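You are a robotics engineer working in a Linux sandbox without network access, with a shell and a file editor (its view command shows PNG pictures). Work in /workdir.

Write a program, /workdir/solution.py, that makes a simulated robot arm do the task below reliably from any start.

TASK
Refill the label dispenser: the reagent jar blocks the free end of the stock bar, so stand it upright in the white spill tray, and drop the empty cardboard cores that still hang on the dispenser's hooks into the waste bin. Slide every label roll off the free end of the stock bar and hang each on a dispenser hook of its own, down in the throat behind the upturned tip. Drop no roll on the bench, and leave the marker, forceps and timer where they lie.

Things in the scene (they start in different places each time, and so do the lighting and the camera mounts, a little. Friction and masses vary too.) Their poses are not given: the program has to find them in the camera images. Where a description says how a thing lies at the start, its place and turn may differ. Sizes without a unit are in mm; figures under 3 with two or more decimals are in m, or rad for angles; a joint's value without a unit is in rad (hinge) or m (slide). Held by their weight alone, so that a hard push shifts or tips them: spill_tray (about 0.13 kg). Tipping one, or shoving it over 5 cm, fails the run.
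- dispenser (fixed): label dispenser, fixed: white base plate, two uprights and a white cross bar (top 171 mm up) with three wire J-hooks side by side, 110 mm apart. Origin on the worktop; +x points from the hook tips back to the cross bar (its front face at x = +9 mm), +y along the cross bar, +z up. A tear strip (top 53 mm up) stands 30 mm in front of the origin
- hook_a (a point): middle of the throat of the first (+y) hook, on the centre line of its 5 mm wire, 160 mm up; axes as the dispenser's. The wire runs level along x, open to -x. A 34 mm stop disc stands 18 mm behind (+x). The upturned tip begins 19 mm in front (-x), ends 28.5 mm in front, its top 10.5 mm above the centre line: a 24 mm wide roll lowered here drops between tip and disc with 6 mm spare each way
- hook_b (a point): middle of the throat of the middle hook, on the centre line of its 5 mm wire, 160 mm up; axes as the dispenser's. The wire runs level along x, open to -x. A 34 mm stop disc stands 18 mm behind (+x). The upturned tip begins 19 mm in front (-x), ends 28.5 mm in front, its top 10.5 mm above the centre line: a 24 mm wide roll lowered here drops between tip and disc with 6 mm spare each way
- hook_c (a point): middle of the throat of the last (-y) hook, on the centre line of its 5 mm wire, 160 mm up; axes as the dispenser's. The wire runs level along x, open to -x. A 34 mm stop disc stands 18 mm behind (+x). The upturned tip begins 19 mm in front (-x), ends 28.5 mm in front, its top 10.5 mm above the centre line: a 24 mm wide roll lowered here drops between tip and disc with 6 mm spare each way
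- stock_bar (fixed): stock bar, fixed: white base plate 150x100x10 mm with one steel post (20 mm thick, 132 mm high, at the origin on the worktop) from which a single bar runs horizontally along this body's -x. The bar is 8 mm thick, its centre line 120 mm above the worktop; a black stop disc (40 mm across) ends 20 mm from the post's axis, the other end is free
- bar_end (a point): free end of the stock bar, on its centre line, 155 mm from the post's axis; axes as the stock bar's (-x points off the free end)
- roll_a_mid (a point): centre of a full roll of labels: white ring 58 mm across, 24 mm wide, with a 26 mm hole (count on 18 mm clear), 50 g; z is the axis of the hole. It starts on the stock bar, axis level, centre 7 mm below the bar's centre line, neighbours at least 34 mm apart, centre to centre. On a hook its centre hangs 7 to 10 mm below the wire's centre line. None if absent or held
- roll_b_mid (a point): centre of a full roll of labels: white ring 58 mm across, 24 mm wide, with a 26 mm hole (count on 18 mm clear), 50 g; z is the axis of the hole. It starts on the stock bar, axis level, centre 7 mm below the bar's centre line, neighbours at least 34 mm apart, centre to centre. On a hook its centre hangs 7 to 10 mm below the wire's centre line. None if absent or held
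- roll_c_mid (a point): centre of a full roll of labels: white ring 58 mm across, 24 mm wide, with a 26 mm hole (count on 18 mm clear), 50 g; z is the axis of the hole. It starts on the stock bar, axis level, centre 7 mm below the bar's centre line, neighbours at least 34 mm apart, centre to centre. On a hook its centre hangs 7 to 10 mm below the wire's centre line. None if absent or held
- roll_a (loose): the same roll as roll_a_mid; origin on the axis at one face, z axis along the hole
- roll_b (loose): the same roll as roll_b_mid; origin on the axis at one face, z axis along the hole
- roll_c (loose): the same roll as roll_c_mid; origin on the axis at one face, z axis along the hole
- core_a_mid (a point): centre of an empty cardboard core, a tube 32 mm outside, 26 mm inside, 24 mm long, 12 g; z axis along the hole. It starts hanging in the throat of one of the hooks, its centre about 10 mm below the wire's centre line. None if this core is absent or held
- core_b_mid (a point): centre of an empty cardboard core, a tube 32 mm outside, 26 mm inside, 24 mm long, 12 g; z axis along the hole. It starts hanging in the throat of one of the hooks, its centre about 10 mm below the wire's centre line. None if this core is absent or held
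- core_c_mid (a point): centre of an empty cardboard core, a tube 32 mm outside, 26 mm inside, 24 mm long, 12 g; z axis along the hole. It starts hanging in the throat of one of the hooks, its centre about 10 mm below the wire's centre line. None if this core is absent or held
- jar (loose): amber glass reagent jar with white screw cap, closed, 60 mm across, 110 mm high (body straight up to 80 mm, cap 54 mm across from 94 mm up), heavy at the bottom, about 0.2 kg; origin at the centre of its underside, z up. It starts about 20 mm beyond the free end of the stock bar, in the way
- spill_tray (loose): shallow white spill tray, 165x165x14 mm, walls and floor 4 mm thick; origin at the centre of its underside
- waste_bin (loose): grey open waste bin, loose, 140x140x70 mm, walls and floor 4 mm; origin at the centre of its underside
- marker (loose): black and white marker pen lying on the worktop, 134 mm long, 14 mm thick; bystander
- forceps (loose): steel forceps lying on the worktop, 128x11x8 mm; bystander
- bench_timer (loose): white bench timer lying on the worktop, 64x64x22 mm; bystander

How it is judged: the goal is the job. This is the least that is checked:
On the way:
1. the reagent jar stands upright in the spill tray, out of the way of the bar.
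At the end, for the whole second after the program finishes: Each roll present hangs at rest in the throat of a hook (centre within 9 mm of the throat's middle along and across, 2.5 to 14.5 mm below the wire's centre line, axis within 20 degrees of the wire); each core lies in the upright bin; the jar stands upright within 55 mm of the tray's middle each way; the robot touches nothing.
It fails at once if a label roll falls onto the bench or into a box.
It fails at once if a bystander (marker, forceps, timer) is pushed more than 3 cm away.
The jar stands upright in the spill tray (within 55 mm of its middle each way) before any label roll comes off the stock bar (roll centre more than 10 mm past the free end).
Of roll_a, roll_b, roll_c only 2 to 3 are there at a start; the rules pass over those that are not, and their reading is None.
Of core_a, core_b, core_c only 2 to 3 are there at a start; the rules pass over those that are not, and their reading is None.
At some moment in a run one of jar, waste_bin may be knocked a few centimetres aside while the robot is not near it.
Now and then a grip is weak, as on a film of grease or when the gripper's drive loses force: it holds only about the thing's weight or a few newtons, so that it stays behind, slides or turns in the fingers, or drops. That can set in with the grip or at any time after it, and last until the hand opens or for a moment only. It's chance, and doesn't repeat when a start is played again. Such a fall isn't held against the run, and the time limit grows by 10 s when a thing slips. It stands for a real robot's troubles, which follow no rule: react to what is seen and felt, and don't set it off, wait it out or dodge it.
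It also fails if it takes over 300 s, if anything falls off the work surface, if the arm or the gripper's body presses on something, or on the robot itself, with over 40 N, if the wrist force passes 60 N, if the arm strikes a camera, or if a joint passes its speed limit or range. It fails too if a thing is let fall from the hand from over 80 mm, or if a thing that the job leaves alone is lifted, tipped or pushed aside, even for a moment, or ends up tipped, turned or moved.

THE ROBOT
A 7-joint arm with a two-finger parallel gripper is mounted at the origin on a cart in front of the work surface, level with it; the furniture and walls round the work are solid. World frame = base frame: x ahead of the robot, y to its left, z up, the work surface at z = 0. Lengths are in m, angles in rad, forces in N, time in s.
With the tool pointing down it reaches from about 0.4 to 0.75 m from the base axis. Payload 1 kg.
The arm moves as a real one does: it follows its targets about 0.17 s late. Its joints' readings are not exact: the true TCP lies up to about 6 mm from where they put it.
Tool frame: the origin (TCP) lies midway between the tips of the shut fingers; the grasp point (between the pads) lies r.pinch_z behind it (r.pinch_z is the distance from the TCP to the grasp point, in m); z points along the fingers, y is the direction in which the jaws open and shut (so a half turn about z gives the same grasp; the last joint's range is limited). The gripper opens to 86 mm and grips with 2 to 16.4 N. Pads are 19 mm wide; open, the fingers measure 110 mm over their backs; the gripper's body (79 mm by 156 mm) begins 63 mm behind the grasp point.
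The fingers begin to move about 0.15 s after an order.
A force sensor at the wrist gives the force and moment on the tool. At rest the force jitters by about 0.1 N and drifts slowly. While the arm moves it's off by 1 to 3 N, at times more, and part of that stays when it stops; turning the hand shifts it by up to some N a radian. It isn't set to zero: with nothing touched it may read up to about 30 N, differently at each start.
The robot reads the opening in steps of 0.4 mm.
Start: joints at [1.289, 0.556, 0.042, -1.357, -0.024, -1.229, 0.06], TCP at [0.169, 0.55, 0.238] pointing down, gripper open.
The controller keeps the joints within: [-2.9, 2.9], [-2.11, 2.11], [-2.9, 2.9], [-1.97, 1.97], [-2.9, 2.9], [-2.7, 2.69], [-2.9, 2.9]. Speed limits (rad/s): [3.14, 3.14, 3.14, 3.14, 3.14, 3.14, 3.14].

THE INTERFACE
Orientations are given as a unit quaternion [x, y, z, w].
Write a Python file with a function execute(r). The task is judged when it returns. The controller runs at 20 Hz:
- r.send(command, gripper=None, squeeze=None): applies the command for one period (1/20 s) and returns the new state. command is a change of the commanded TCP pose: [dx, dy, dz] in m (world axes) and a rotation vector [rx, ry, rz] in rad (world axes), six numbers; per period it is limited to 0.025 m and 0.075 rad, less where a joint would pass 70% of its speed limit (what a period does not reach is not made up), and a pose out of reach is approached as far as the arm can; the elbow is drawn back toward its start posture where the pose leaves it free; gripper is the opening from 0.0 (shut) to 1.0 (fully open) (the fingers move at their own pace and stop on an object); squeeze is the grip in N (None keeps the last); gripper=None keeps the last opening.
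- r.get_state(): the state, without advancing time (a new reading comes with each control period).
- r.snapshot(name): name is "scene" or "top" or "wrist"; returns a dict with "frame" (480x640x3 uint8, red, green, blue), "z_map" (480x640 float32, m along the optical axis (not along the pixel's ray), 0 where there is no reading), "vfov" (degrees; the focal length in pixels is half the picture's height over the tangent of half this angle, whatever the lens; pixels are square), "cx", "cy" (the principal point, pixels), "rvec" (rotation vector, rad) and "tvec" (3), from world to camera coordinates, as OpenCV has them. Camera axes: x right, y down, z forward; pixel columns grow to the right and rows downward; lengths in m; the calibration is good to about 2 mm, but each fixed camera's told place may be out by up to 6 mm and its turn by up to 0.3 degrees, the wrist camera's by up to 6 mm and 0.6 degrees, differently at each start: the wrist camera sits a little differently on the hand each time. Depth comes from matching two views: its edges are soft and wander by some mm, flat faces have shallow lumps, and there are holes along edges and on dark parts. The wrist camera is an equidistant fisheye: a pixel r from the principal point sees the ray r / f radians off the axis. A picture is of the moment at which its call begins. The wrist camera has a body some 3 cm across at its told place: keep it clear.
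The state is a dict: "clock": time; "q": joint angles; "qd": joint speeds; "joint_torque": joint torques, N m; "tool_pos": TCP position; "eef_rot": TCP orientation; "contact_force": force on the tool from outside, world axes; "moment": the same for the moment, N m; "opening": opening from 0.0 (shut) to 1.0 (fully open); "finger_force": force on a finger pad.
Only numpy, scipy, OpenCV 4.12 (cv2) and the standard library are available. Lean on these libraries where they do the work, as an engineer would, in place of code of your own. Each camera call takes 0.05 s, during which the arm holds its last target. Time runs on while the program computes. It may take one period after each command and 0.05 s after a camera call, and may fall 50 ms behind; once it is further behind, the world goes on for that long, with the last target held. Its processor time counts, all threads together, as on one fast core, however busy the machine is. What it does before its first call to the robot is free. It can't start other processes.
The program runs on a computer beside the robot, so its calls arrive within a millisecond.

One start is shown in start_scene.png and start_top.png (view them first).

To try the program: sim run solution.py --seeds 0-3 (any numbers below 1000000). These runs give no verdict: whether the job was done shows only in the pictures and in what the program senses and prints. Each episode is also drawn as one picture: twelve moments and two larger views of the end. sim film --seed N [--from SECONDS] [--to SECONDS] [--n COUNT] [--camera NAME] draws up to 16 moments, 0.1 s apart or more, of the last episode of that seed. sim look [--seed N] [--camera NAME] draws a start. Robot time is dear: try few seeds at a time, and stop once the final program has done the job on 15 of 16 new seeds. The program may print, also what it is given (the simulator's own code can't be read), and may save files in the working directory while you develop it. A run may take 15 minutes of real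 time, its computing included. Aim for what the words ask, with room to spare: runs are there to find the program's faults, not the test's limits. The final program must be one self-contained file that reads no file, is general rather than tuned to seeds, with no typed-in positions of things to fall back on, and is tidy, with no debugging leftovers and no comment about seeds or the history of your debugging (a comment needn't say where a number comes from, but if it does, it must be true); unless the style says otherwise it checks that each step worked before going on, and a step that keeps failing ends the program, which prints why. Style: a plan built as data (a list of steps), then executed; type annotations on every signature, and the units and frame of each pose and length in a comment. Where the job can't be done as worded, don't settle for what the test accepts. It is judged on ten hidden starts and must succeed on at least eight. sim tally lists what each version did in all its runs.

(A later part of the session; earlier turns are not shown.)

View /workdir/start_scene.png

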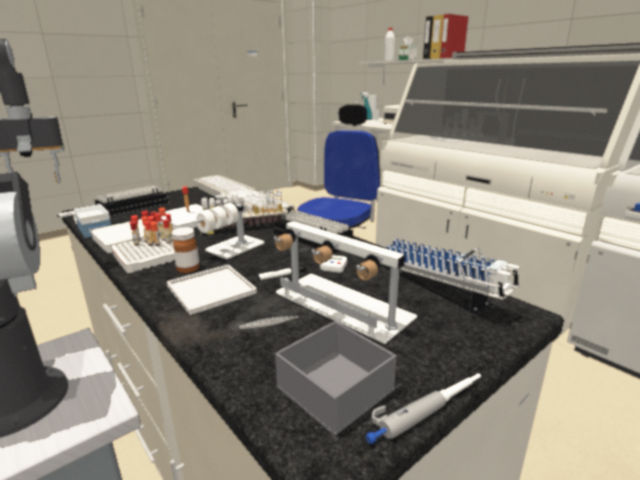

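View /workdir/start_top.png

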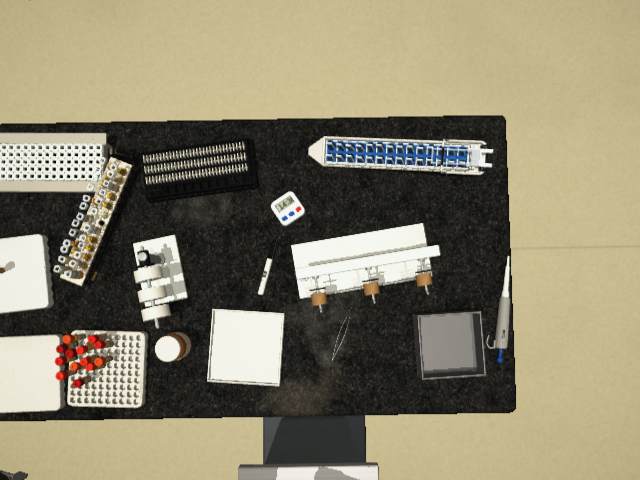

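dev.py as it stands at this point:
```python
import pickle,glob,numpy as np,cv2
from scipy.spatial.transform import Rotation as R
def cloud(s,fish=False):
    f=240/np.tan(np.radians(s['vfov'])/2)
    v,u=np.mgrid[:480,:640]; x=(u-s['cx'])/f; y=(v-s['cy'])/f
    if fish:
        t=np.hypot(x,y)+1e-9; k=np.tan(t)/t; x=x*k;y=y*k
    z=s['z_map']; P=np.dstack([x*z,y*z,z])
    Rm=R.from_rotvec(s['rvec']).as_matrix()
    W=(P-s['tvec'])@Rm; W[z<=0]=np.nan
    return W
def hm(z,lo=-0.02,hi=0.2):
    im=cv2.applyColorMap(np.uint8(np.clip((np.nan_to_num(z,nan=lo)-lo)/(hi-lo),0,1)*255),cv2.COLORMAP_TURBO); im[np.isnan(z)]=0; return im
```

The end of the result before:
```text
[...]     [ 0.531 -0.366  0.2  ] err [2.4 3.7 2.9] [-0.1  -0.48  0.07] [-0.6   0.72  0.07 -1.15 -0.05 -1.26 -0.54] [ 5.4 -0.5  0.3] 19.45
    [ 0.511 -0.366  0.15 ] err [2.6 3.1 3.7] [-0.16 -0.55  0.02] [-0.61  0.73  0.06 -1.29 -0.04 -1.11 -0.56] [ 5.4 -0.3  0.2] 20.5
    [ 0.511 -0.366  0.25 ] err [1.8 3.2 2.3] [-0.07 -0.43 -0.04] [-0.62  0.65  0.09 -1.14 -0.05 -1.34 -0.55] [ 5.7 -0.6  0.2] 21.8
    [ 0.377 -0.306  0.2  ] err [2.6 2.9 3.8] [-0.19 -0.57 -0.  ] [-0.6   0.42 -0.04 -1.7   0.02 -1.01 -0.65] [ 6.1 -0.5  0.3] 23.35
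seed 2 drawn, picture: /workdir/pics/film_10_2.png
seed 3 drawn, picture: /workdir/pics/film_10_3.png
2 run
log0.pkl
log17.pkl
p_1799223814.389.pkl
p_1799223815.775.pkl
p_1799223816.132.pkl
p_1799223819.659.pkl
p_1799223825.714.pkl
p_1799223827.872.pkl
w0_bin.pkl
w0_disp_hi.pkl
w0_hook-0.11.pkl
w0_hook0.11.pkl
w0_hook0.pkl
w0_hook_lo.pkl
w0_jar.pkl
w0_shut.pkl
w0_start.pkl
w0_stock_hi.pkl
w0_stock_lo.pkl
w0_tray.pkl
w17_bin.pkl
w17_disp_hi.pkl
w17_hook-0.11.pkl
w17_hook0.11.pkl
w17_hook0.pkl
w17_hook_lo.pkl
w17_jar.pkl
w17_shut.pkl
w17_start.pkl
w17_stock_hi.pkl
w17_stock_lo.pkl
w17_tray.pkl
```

```bash
cd /workdir; python3 -c "
from dev import *
def row(n):
    d=pickle.load(open(f'data/{n}.pkl','rb'));s=d['wrist'][0]
    return np.hstack([s['frame'][...,::-1],hm(cloud(s,True)[...,2],0,.24)])
cv2.imwrite('m.png',np.vstack([row('w17_'+n) for n in ('shut','jar','stock_hi','stock_lo')]))
cv2.imwrite('m2.png',np.vstack([row('w17_'+n) for n in ('disp_hi','hook0.11','hook0','hook_lo')]))
"
```

View /workdir/m.png

View /workdir/m2.png

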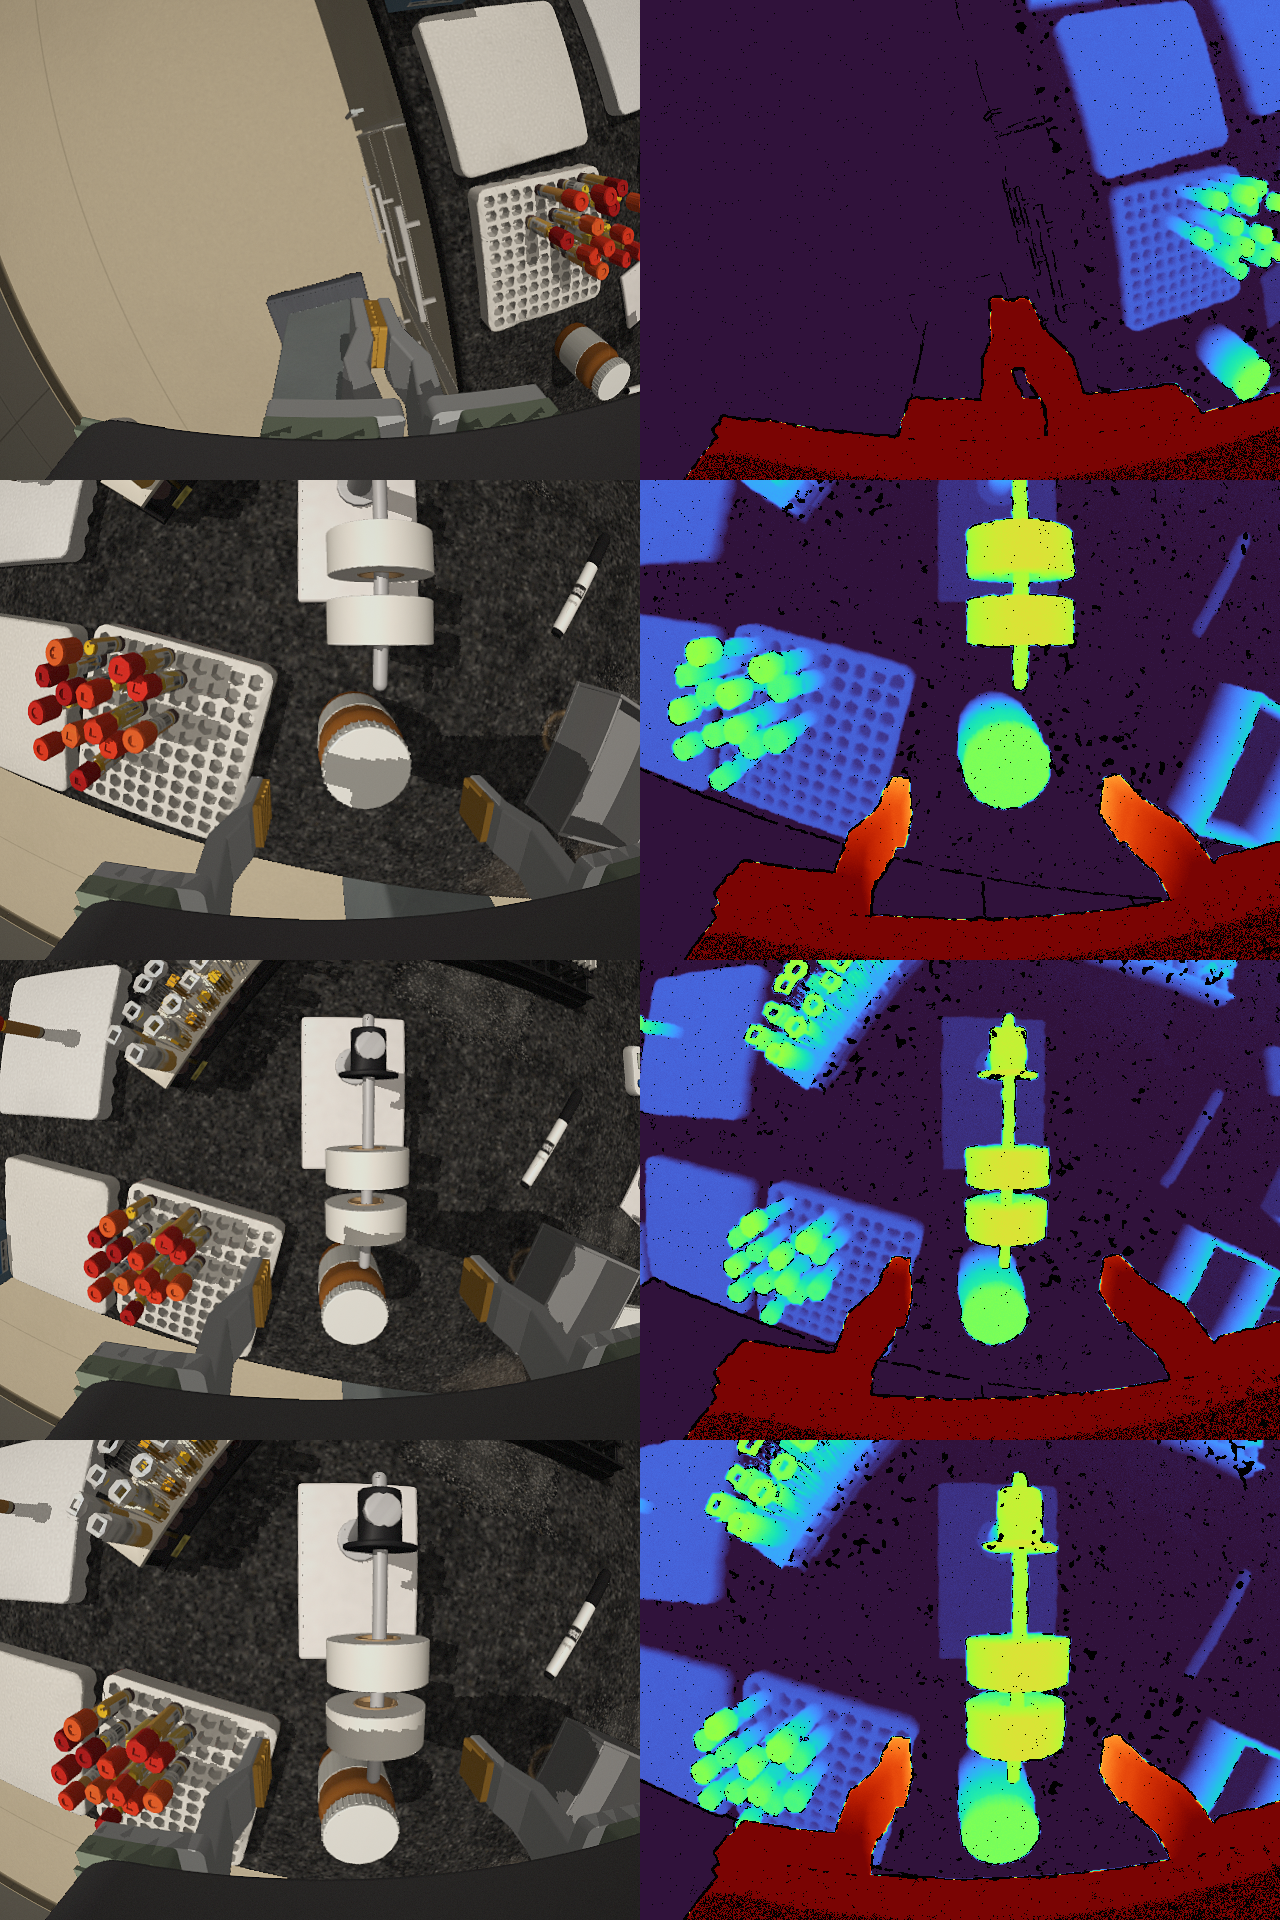

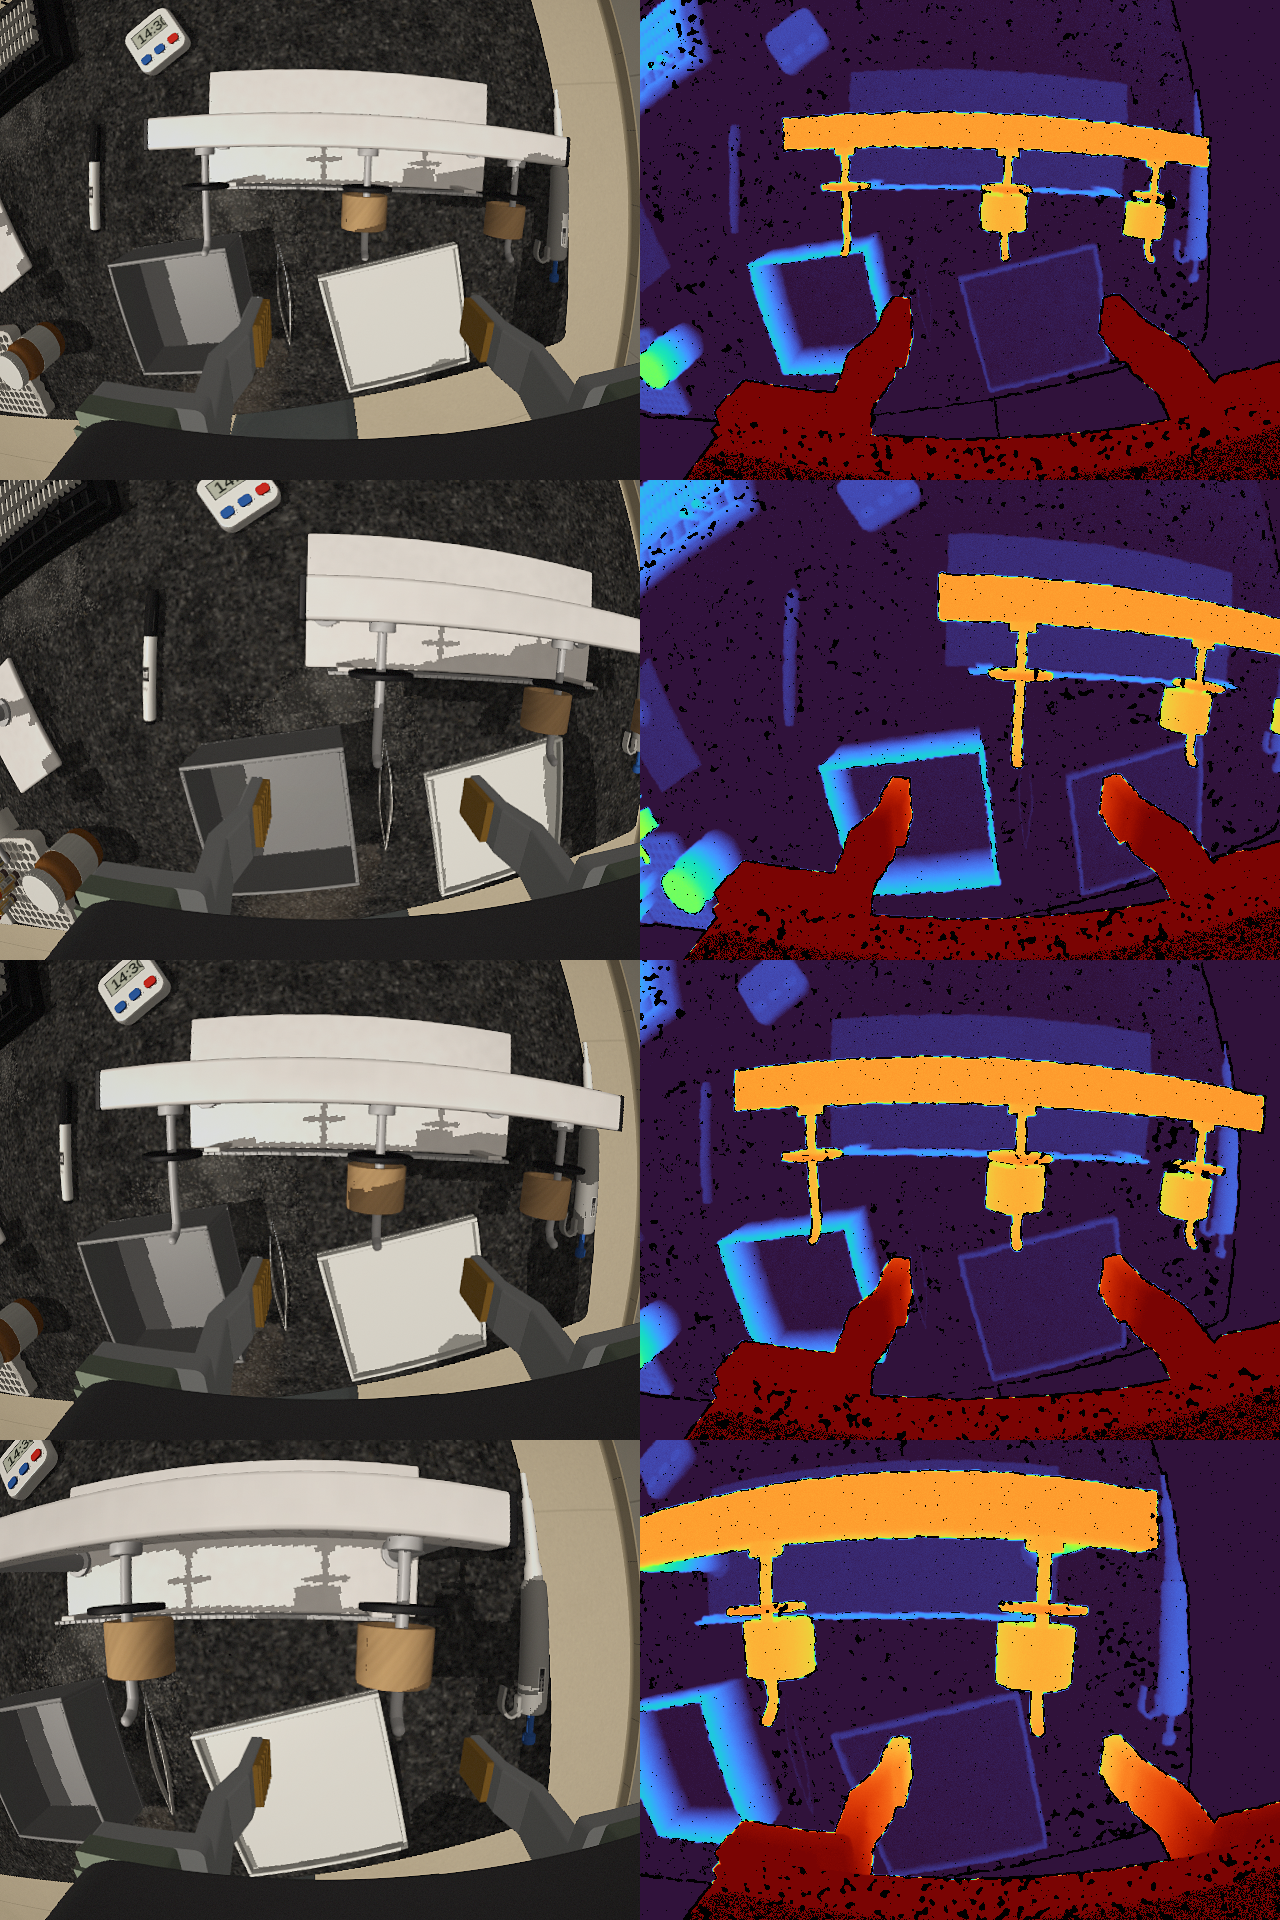

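```bash
cd /workdir; cat >> dev.py <<'E'
def plot(P,C,ax,lim,sc=4000,grid=.01):
    (a0,a1),(b0,b1)=lim; im=np.full((int((b1-b0)*sc),int((a1-a0)*sc),3),(90,40,40),np.uint8)
    for g in np.arange(np.ceil(a0/grid),a1/grid):
        u=int((g*grid-a0)*sc);cv2.line(im,(u,0),(u,9999),(0,160,0) if g==0 else (120,70,70));cv2.putText(im,str(int(round(g*grid*1e3))),(u,10),0,.3,(255,255,0))
    for g in np.arange(np.ceil(b0/grid),b1/grid):
        u=int((b1-g*grid)*sc);cv2.line(im,(0,u),(9999,u),(0,160,0) if g==0 else (120,70,70));cv2.putText(im,str(int(round(g*grid*1e3))),(0,u),0,.3,(255,255,0))
    u=((P[:,ax[0]]-a0)*sc).astype(int);v=((b1-P[:,ax[1]])*sc).astype(int);ok=(u>=0)&(u<im.shape[1])&(v>=0)&(v<im.shape[0])
    im[v[ok],u[ok]]=np.clip(C[ok][:,::-1].astype(int)+30,0,255);return im
def load(n):
    d=pickle.load(open(f'data/{n}.pkl','rb'));s=d['wrist'][0];W=cloud(s,True);ok=s['z_map']>0
    return W[ok],s['frame'][ok],d['state']
E
python3 -c "
from dev import *
rows=[]
for n in ('w17_start','w0_start','w17_shut','w0_shut'):
    P,C,st=load(n);P=R.from_quat(st['eef_rot']).inv().apply(P-st['tool_pos']);k=(abs(P[:,2]+.02)<.06);P=P[k];C=C[k]
    rows.append(np.hstack([plot(P,C,(1,2),((-.08,.08),(-.07,.02))),plot(P,C,(0,2),((-.04,.05),(-.07,.02))),plot(P[P[:,2]>-.025],C[P[:,2]>-.025],(1,0),((-.08,.08),(-.045,.045)))]))
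cv2.imwrite('m.png',np.vstack(rows))
rows=[]
o=pickle.load(open('data/log17.pkl','rb'))['o']
for n in ('w17_disp_hi','w17_hook0.11','w17_hook0'):
    P,C,st=load(n);P=R.from_euler('z',-o['disp'][3]).apply(P-[*o['disp'][1:3],0]);k=(abs(P[:,2]-.16)<.03)&(P[:,0]>-.1);P=P[k];C=C[k];k=abs(P[:,1]-.11)<.02
    rows.append(np.hstack([plot(P,C,(1,0),((-.16,.16),(-.1,.03))),plot(P[k],C[k],(0,2),((-.1,.03),(.09,.22)))[:519]]) if 0 else np.hstack([plot(P,C,(1,0),((-.16,.16),(-.1,.03)))[:515],plot(P[k],C[k],(0,2),((-.1,.03),(.09,.22)))[:515]]))
cv2.imwrite('m2.png',np.vstack(rows))
"
cat > fk.py <<'E'
from dev import *
from scipy.optimize import least_squares
L=pickle.load(open('data/log17.pkl','rb'))['log']+pickle.load(open('data/log0.pkl','rb'))['log']
L=L[::6];Q=np.array([l['q'] for l in L]);Pp=np.array([l['tool_pos'] for l in L]);Rr=R.from_quat([l['eef_rot'] for l in L])
import itertools
def fk(Q,x,sg):
    Rm=R.identity(len(Q));p=np.zeros((len(Q),3))
    for i,a in enumerate('zyzyzyz'):
        if i in(1,3,5): p=p+Rm.apply([x[4+i//2],0,x[i//2]])
        Rm=Rm*R.from_euler(a,sg[i]*Q[:,i])
    return p+Rm.apply([0,0,x[3]]),Rm
res=[]
for sg in itertools.product([1,-1],repeat=6):
    sg=(1,)+sg;_,Rm=fk(Q,np.zeros(7),sg);D=Rm.inv()*Rr;res.append(((D*D.mean().inv()).magnitude().mean(),sg,D.mean().as_rotvec()))
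res.sort(key=lambda r:r[0]);print(res[:2]);sg=res[0][1]
s=least_squares(lambda x:(fk(Q,x,sg)[0]-Pp).ravel(),[.34,.4,.4,.3,0,0,0]);print(s.x,np.abs(s.fun).max())
E
python3 fk.py
```

View /workdir/m.png

View /workdir/m2.png

```text
[(np.float64(3.0568546002614465e-16), (1, 1, 1, -1, 1, -1, 1), array([2.55511851e-17, 3.48786850e-16, 3.14159265e+00])), (np.float64(0.1404780378337363), (1, 1, -1, -1, 1, -1, 1), array([ 0.03508119,  0.08105509, -3.04670246]))]
[ 0.25124028  0.47893419  0.39411015  0.28471372 -0.06394193  0.00567964
 -0.00400216] 0.029012847589917956
```

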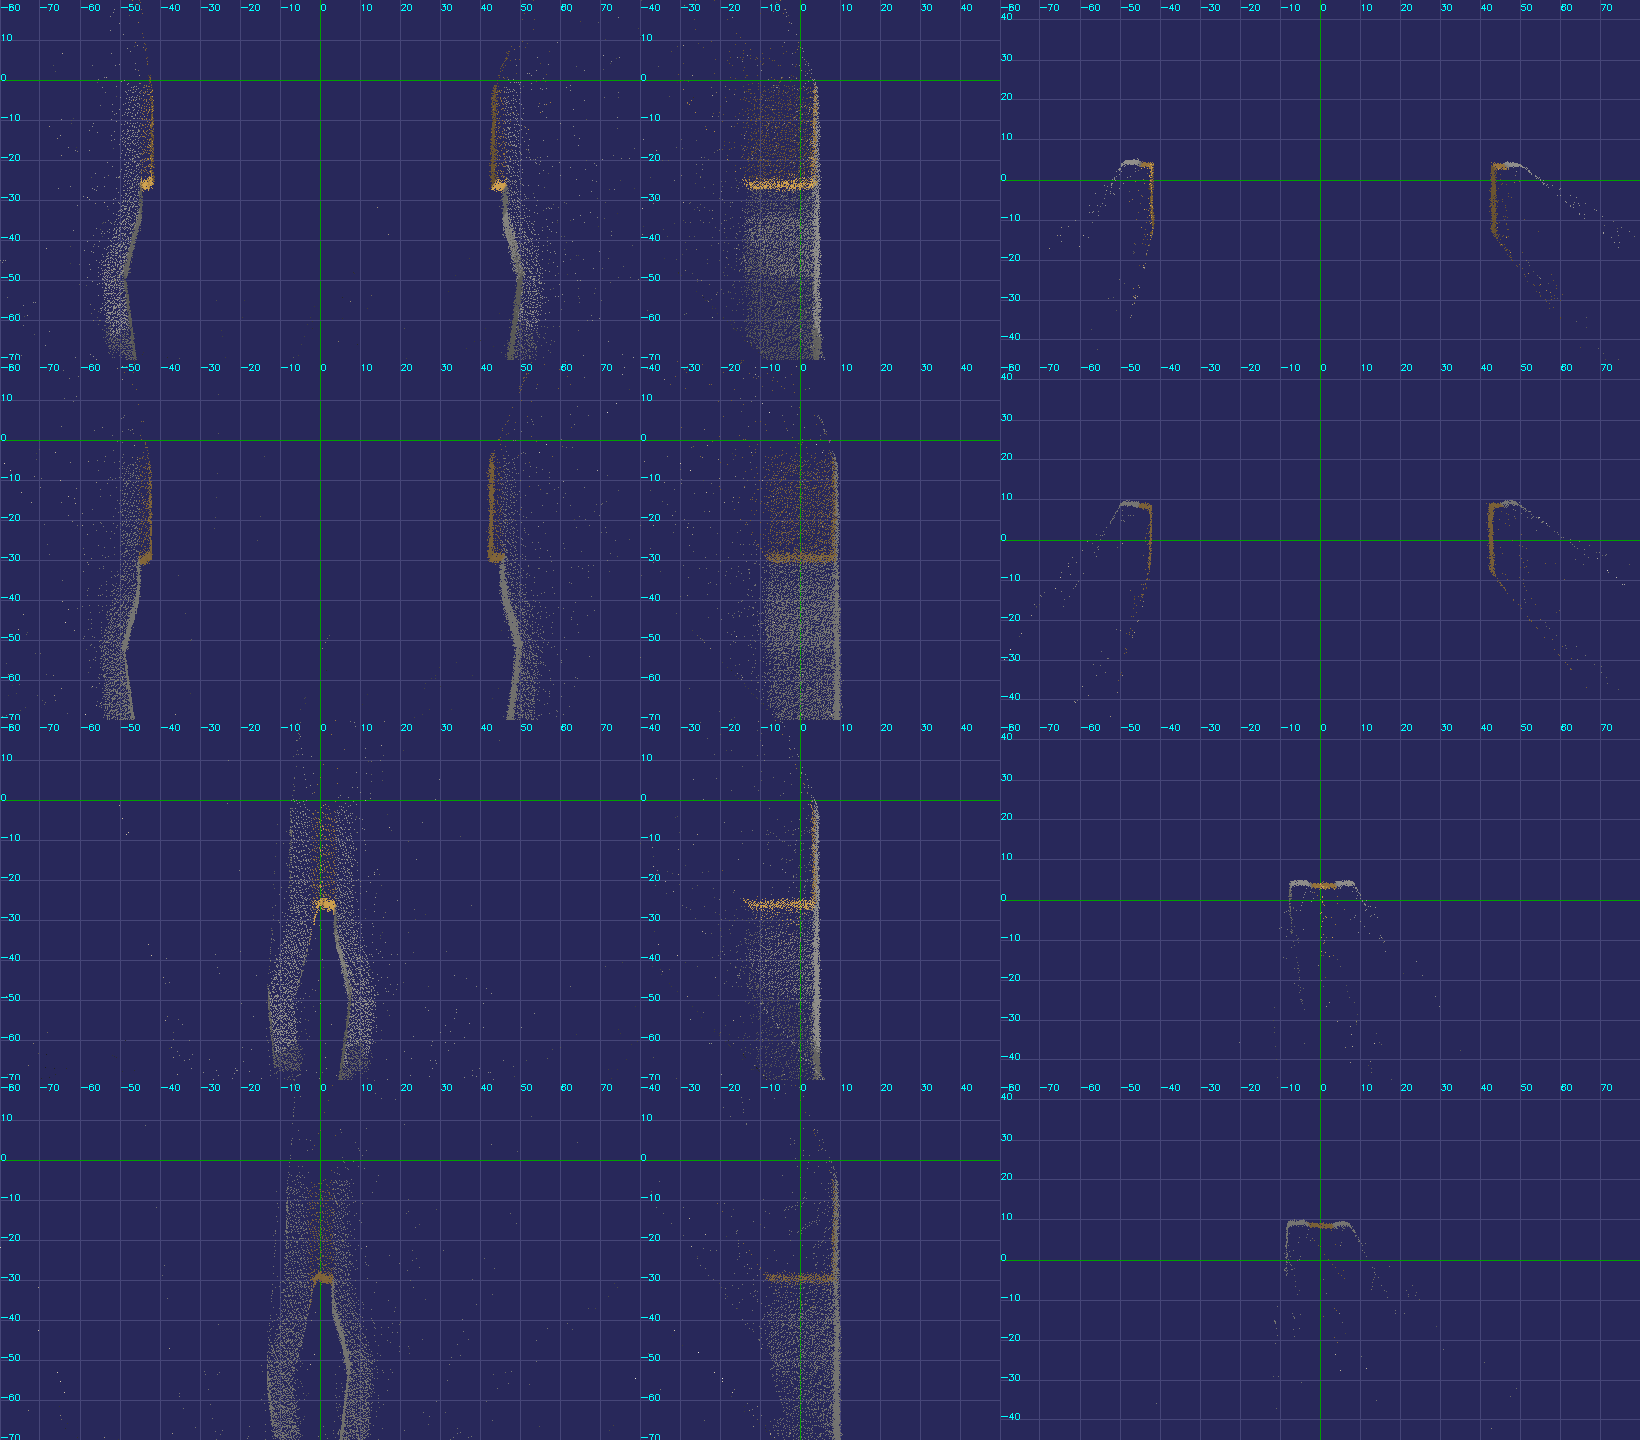

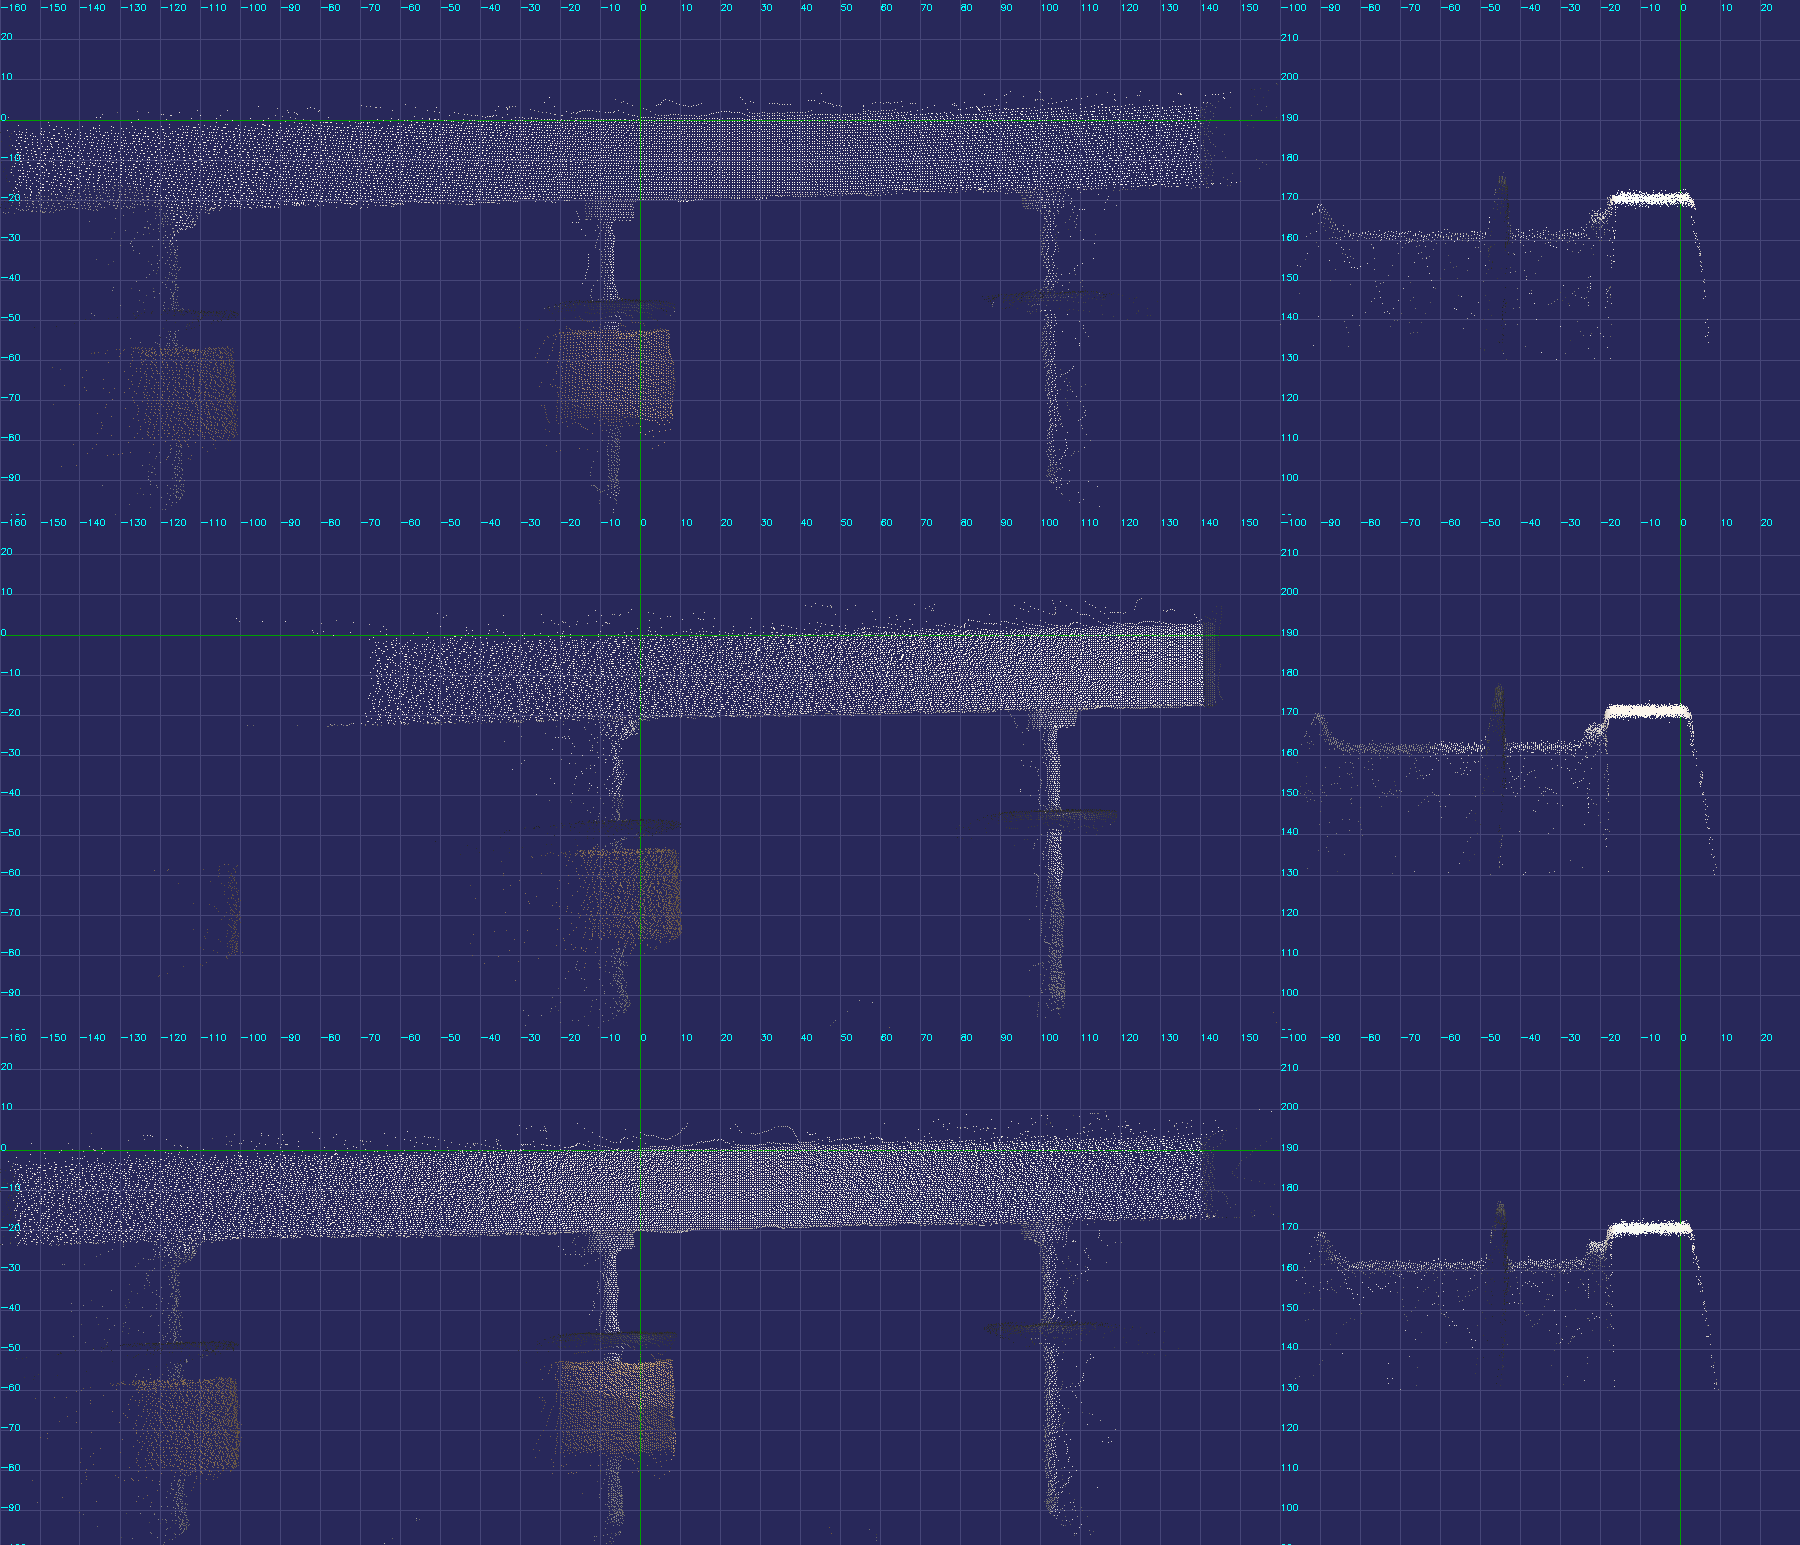

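```bash
cd /workdir; cat > fk.py <<'E'
from dev import *
L=pickle.load(open('data/log17.pkl','rb'))['log']+pickle.load(open('data/log0.pkl','rb'))['log']
Q=np.array([l['q'] for l in L]);Pp=np.array([l['tool_pos'] for l in L])
sg=(1,1,1,-1,1,-1,1);Rm=R.identity(len(Q));A=[Rm.as_matrix()]
for i,a in enumerate('zyzyzyz'):
    Rm=Rm*R.from_euler(a,sg[i]*Q[:,i]);A.append(Rm.as_matrix())
A=np.concatenate(A,2).reshape(-1,24);x=np.linalg.lstsq(A,Pp.ravel(),rcond=1e-9)[0];print(x.reshape(-1,3).round(4),abs(A@x-Pp.ravel()).max())
for f in sorted(glob.glob('data/p_*')):
    d=pickle.load(open(f,'rb'));s=d['wrist'];st=d['state'];ok=s['z_map']>0
    P=R.from_quat(st['eef_rot']).inv().apply(cloud(s,True)[ok]-st['tool_pos']);hsv=cv2.cvtColor(s['frame'],cv2.COLOR_RGB2HSV)[ok]
    f=(abs(P[:,0])<.02)&(abs(abs(P[:,1])-.047)<.015)&(P[:,2]>-.045)&(P[:,2]<.008)
    pad=f&(hsv[:,1]>120);Pd=P[pad]
    side=P[f&~pad&(P[:,2]<-.008)&(P[:,2]>-.02)];x=np.median(side[:,0])
    top=np.percentile(Pd[:,2],10);mid=Pd[(Pd[:,2]>top+.005)&(Pd[:,2]<top+.02)&(Pd[:,0]<x-.003)&(Pd[:,0]>x-.015)]
    print(pad.sum(),np.round(1e3*np.array([x,top,np.percentile(Pd[:,2],99),np.median(mid[mid[:,1]>0,1]),np.median(mid[mid[:,1]<0,1])]),1),np.median(hsv[pad],0))
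l=pickle.load(open('data/log0.pkl','rb'))['log']
print([ (round(k['opening'],2),round(k['finger_force'],1)) for k in l[:45]])
e=np.array([np.r_[k['tool_pos']-k['cp'],k['contact_force']] for k in l]);np.set_printoptions(suppress=True,precision=1);print((e*[1e3,1e3,1e3,1,1,1])[130:190])
E
python3 fk.py
```

```text
[[ 0.      0.      0.1411]
 [-0.      0.0471  0.1411]
 [ 0.      0.0471  0.2266]
 [-0.     -0.0363  0.2266]
 [-0.     -0.0363  0.1759]
 [ 0.     -0.023   0.1759]
 [ 0.     -0.023   0.1546]
 [ 0.     -0.      0.1546]] 6.661338147750939e-16
2376 [  9.  -29.8   0.9  42.6 -42.4] [ 18. 184.  92.]
2303 [  6.3 -28.1   2.7  38.4 -46.9] [ 17. 166.  96.]
2205 [ 10.  -22.8   2.9  42.1 -42.3] [ 17. 154.  87.]
2240 [  4.1 -26.5   4.1  43.4 -42. ] [ 19. 190.  88.]
2259 [ 12.6 -24.6   4.1  44.2 -41.2] [ 18. 191.  76.]
2452 [  8.2 -31.4  -0.2  44.3 -41. ] [ 19. 193.  82.]
[(1.0, 0.0), (1.0, 0.0), (1.0, 0.0), (0.95, 0.0), (0.87, 0.0), (0.77, 0.0), (0.67, 0.0), (0.56, 0.0), (0.45, 0.0), (0.35, 0.0), (0.24, 0.0), (0.13, 0.0), (0.05, 0.0), (0.02, 0.0), (0.0, 0.0), (0.0, 0.0), (0.0, 0.0), (0.0, 0.0), (0.0, 0.0), (0.0, 0.0), (0.0, 0.0), (0.0, 0.0), (0.0, 0.0), (0.0, 0.0), (0.0, 0.0), (0.0, 0.0), (0.0, 0.0), (0.0, 0.0), (0.0, 0.0), (0.0, 0.0), (0.0, 0.0), (0.0, 0.0), (0.0, 0.0), (0.05, 0.0), (0.14, 0.0), (0.24, 0.0), (0.34, 0.0), (0.44, 0.0), (0.55, 0.0), (0.66, 0.0), (0.76, 0.0), (0.87, 0.0), (0.95, 0.0), (0.98, 0.0), (0.99, 0.0)]
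[[  1.6   3.1   3.    5.2  -0.4   0.3]
 [  1.8   3.2   2.8   5.3  -0.5   0.4]
 [  2.3   3.3   5.    5.3  -0.7   0.3]
 [  2.4   3.4  11.9   5.4  -0.7   0.3]
 [  3.4   3.8  21.7   5.1  -0.9   1.1]
 [  5.2   4.6  31.    5.8  -0.5   2.3]
 [  5.3   4.6  34.9   5.3  -0.6   1.7]
 [  4.3   4.2  32.3   5.5  -1.    0.5]
 [  3.4   3.9  25.    6.3  -0.3   0.2]
 [  2.8   3.7  17.    5.1  -0.1  -0.1]
 [  2.4   3.7  11.2   5.8  -1.   -0.3]
 [  2.3   3.6   7.9   5.5  -0.7   0.1]
 [  2.6   3.5   6.2   5.7  -0.6   0.4]
 [  2.9   3.5   5.5   5.6  -0.5   0.1]
 [  2.9   3.4   5.    5.6  -0.2   0.3]
 [  2.8   3.4   4.5   5.8  -0.2   0.3]
 [  2.6   3.4   4.    5.6  -0.4   0.2]
 [  2.5   3.3   3.6   5.4  -0.5   0.5]
 [  2.4   3.2   3.3   5.6  -0.6   0.2]
 [  2.3   3.2   3.    5.5  -0.8   0.5]
 [  2.2   3.1   2.7   5.4  -0.6   0.2]
 [  2.    3.    0.1   5.2  -0.5   0.5]
 [  2.    3.   -5.6   5.3  -0.4   0.3]
 [  1.9   2.9 -14.4   6.1  -0.3   0.1]
 [ -0.8   1.7 -24.9   4.8  -0.4  -2.2]
 [ -2.9   0.8 -33.1   5.   -1.   -2.2]
 [ -1.6   1.3 -36.3   6.2   0.5  -1.7]
 [ -0.3   1.7 -36.3   5.1   0.    0. ]
 [  0.2   2.  -33.9   6.4   0.4  -0.5]
 [  0.5   2.1 -28.7   5.   -0.9   0.1]
 [  1.    2.2 -20.7   5.8  -0.1   0.3]
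 [  1.4   2.4 -12.6   6.5  -0.7   0.8]
 [  1.5   2.4  -7.1   5.4  -0.4   1.2]
 [  1.3   2.4  -3.8   5.8  -0.4   0.4]
 [  1.2   2.5  -2.    5.7  -0.7   0.1]
 [  1.1   2.5  -0.9   5.7  -0.    0.2]
 [  1.1   2.6  -0.    5.3  -0.2   0. ]
 [  1.3   2.7   0.7   5.4  -0.6  -0.4]
 [  1.4   2.7   1.2   5.5  -0.3  -0. ]
 [  1.6   2.8   1.7   5.6  -0.4  -0.3]
 [  1.7   2.8   2.    5.2  -0.2  -0.1]
 [  1.7   2.9   2.2   5.3  -0.3  -0.3]
 [  1.8   2.9   2.4   5.4  -0.5  -0.2]
 [  1.9   3.3   2.6   5.4  -0.6  -0.2]
 [  2.    4.3   2.8   5.5  -0.5  -0.2]
 [  2.1   5.9   3.    5.3  -0.4  -0.1]
 [  2.4   7.7   3.3   5.5  -0.3  -0.5]
 [  2.8   9.8   3.9   5.   -0.1  -0.4]
 [  3.4  11.9   4.7   6.    0.2  -0.3]
 [  3.5  13.7   5.    6.1  -0.1   0.5]
 [  3.2  15.4   4.6   6.3   0.4  -0.1]
 [  2.8  17.2   3.9   5.8   0.3  -0.3]
 [  2.5  19.2   3.5   5.4  -0.4  -0.2]
 [  2.3  21.2   3.3   5.4  -0.4   0.5]
 [  2.2  23.3   3.1   5.6  -0.3   0.4]
 [  2.1  25.4   2.9   5.1  -0.1   0.4]
 [  2.   27.1   2.8   5.3   0.2   1.2]
 [  2.   28.2   2.8   4.7   0.1   0.9]
 [  2.2  29.    2.8   5.8   0.1   0.2]
 [  2.3  29.9   2.9   5.8  -0.    0.9]]
```

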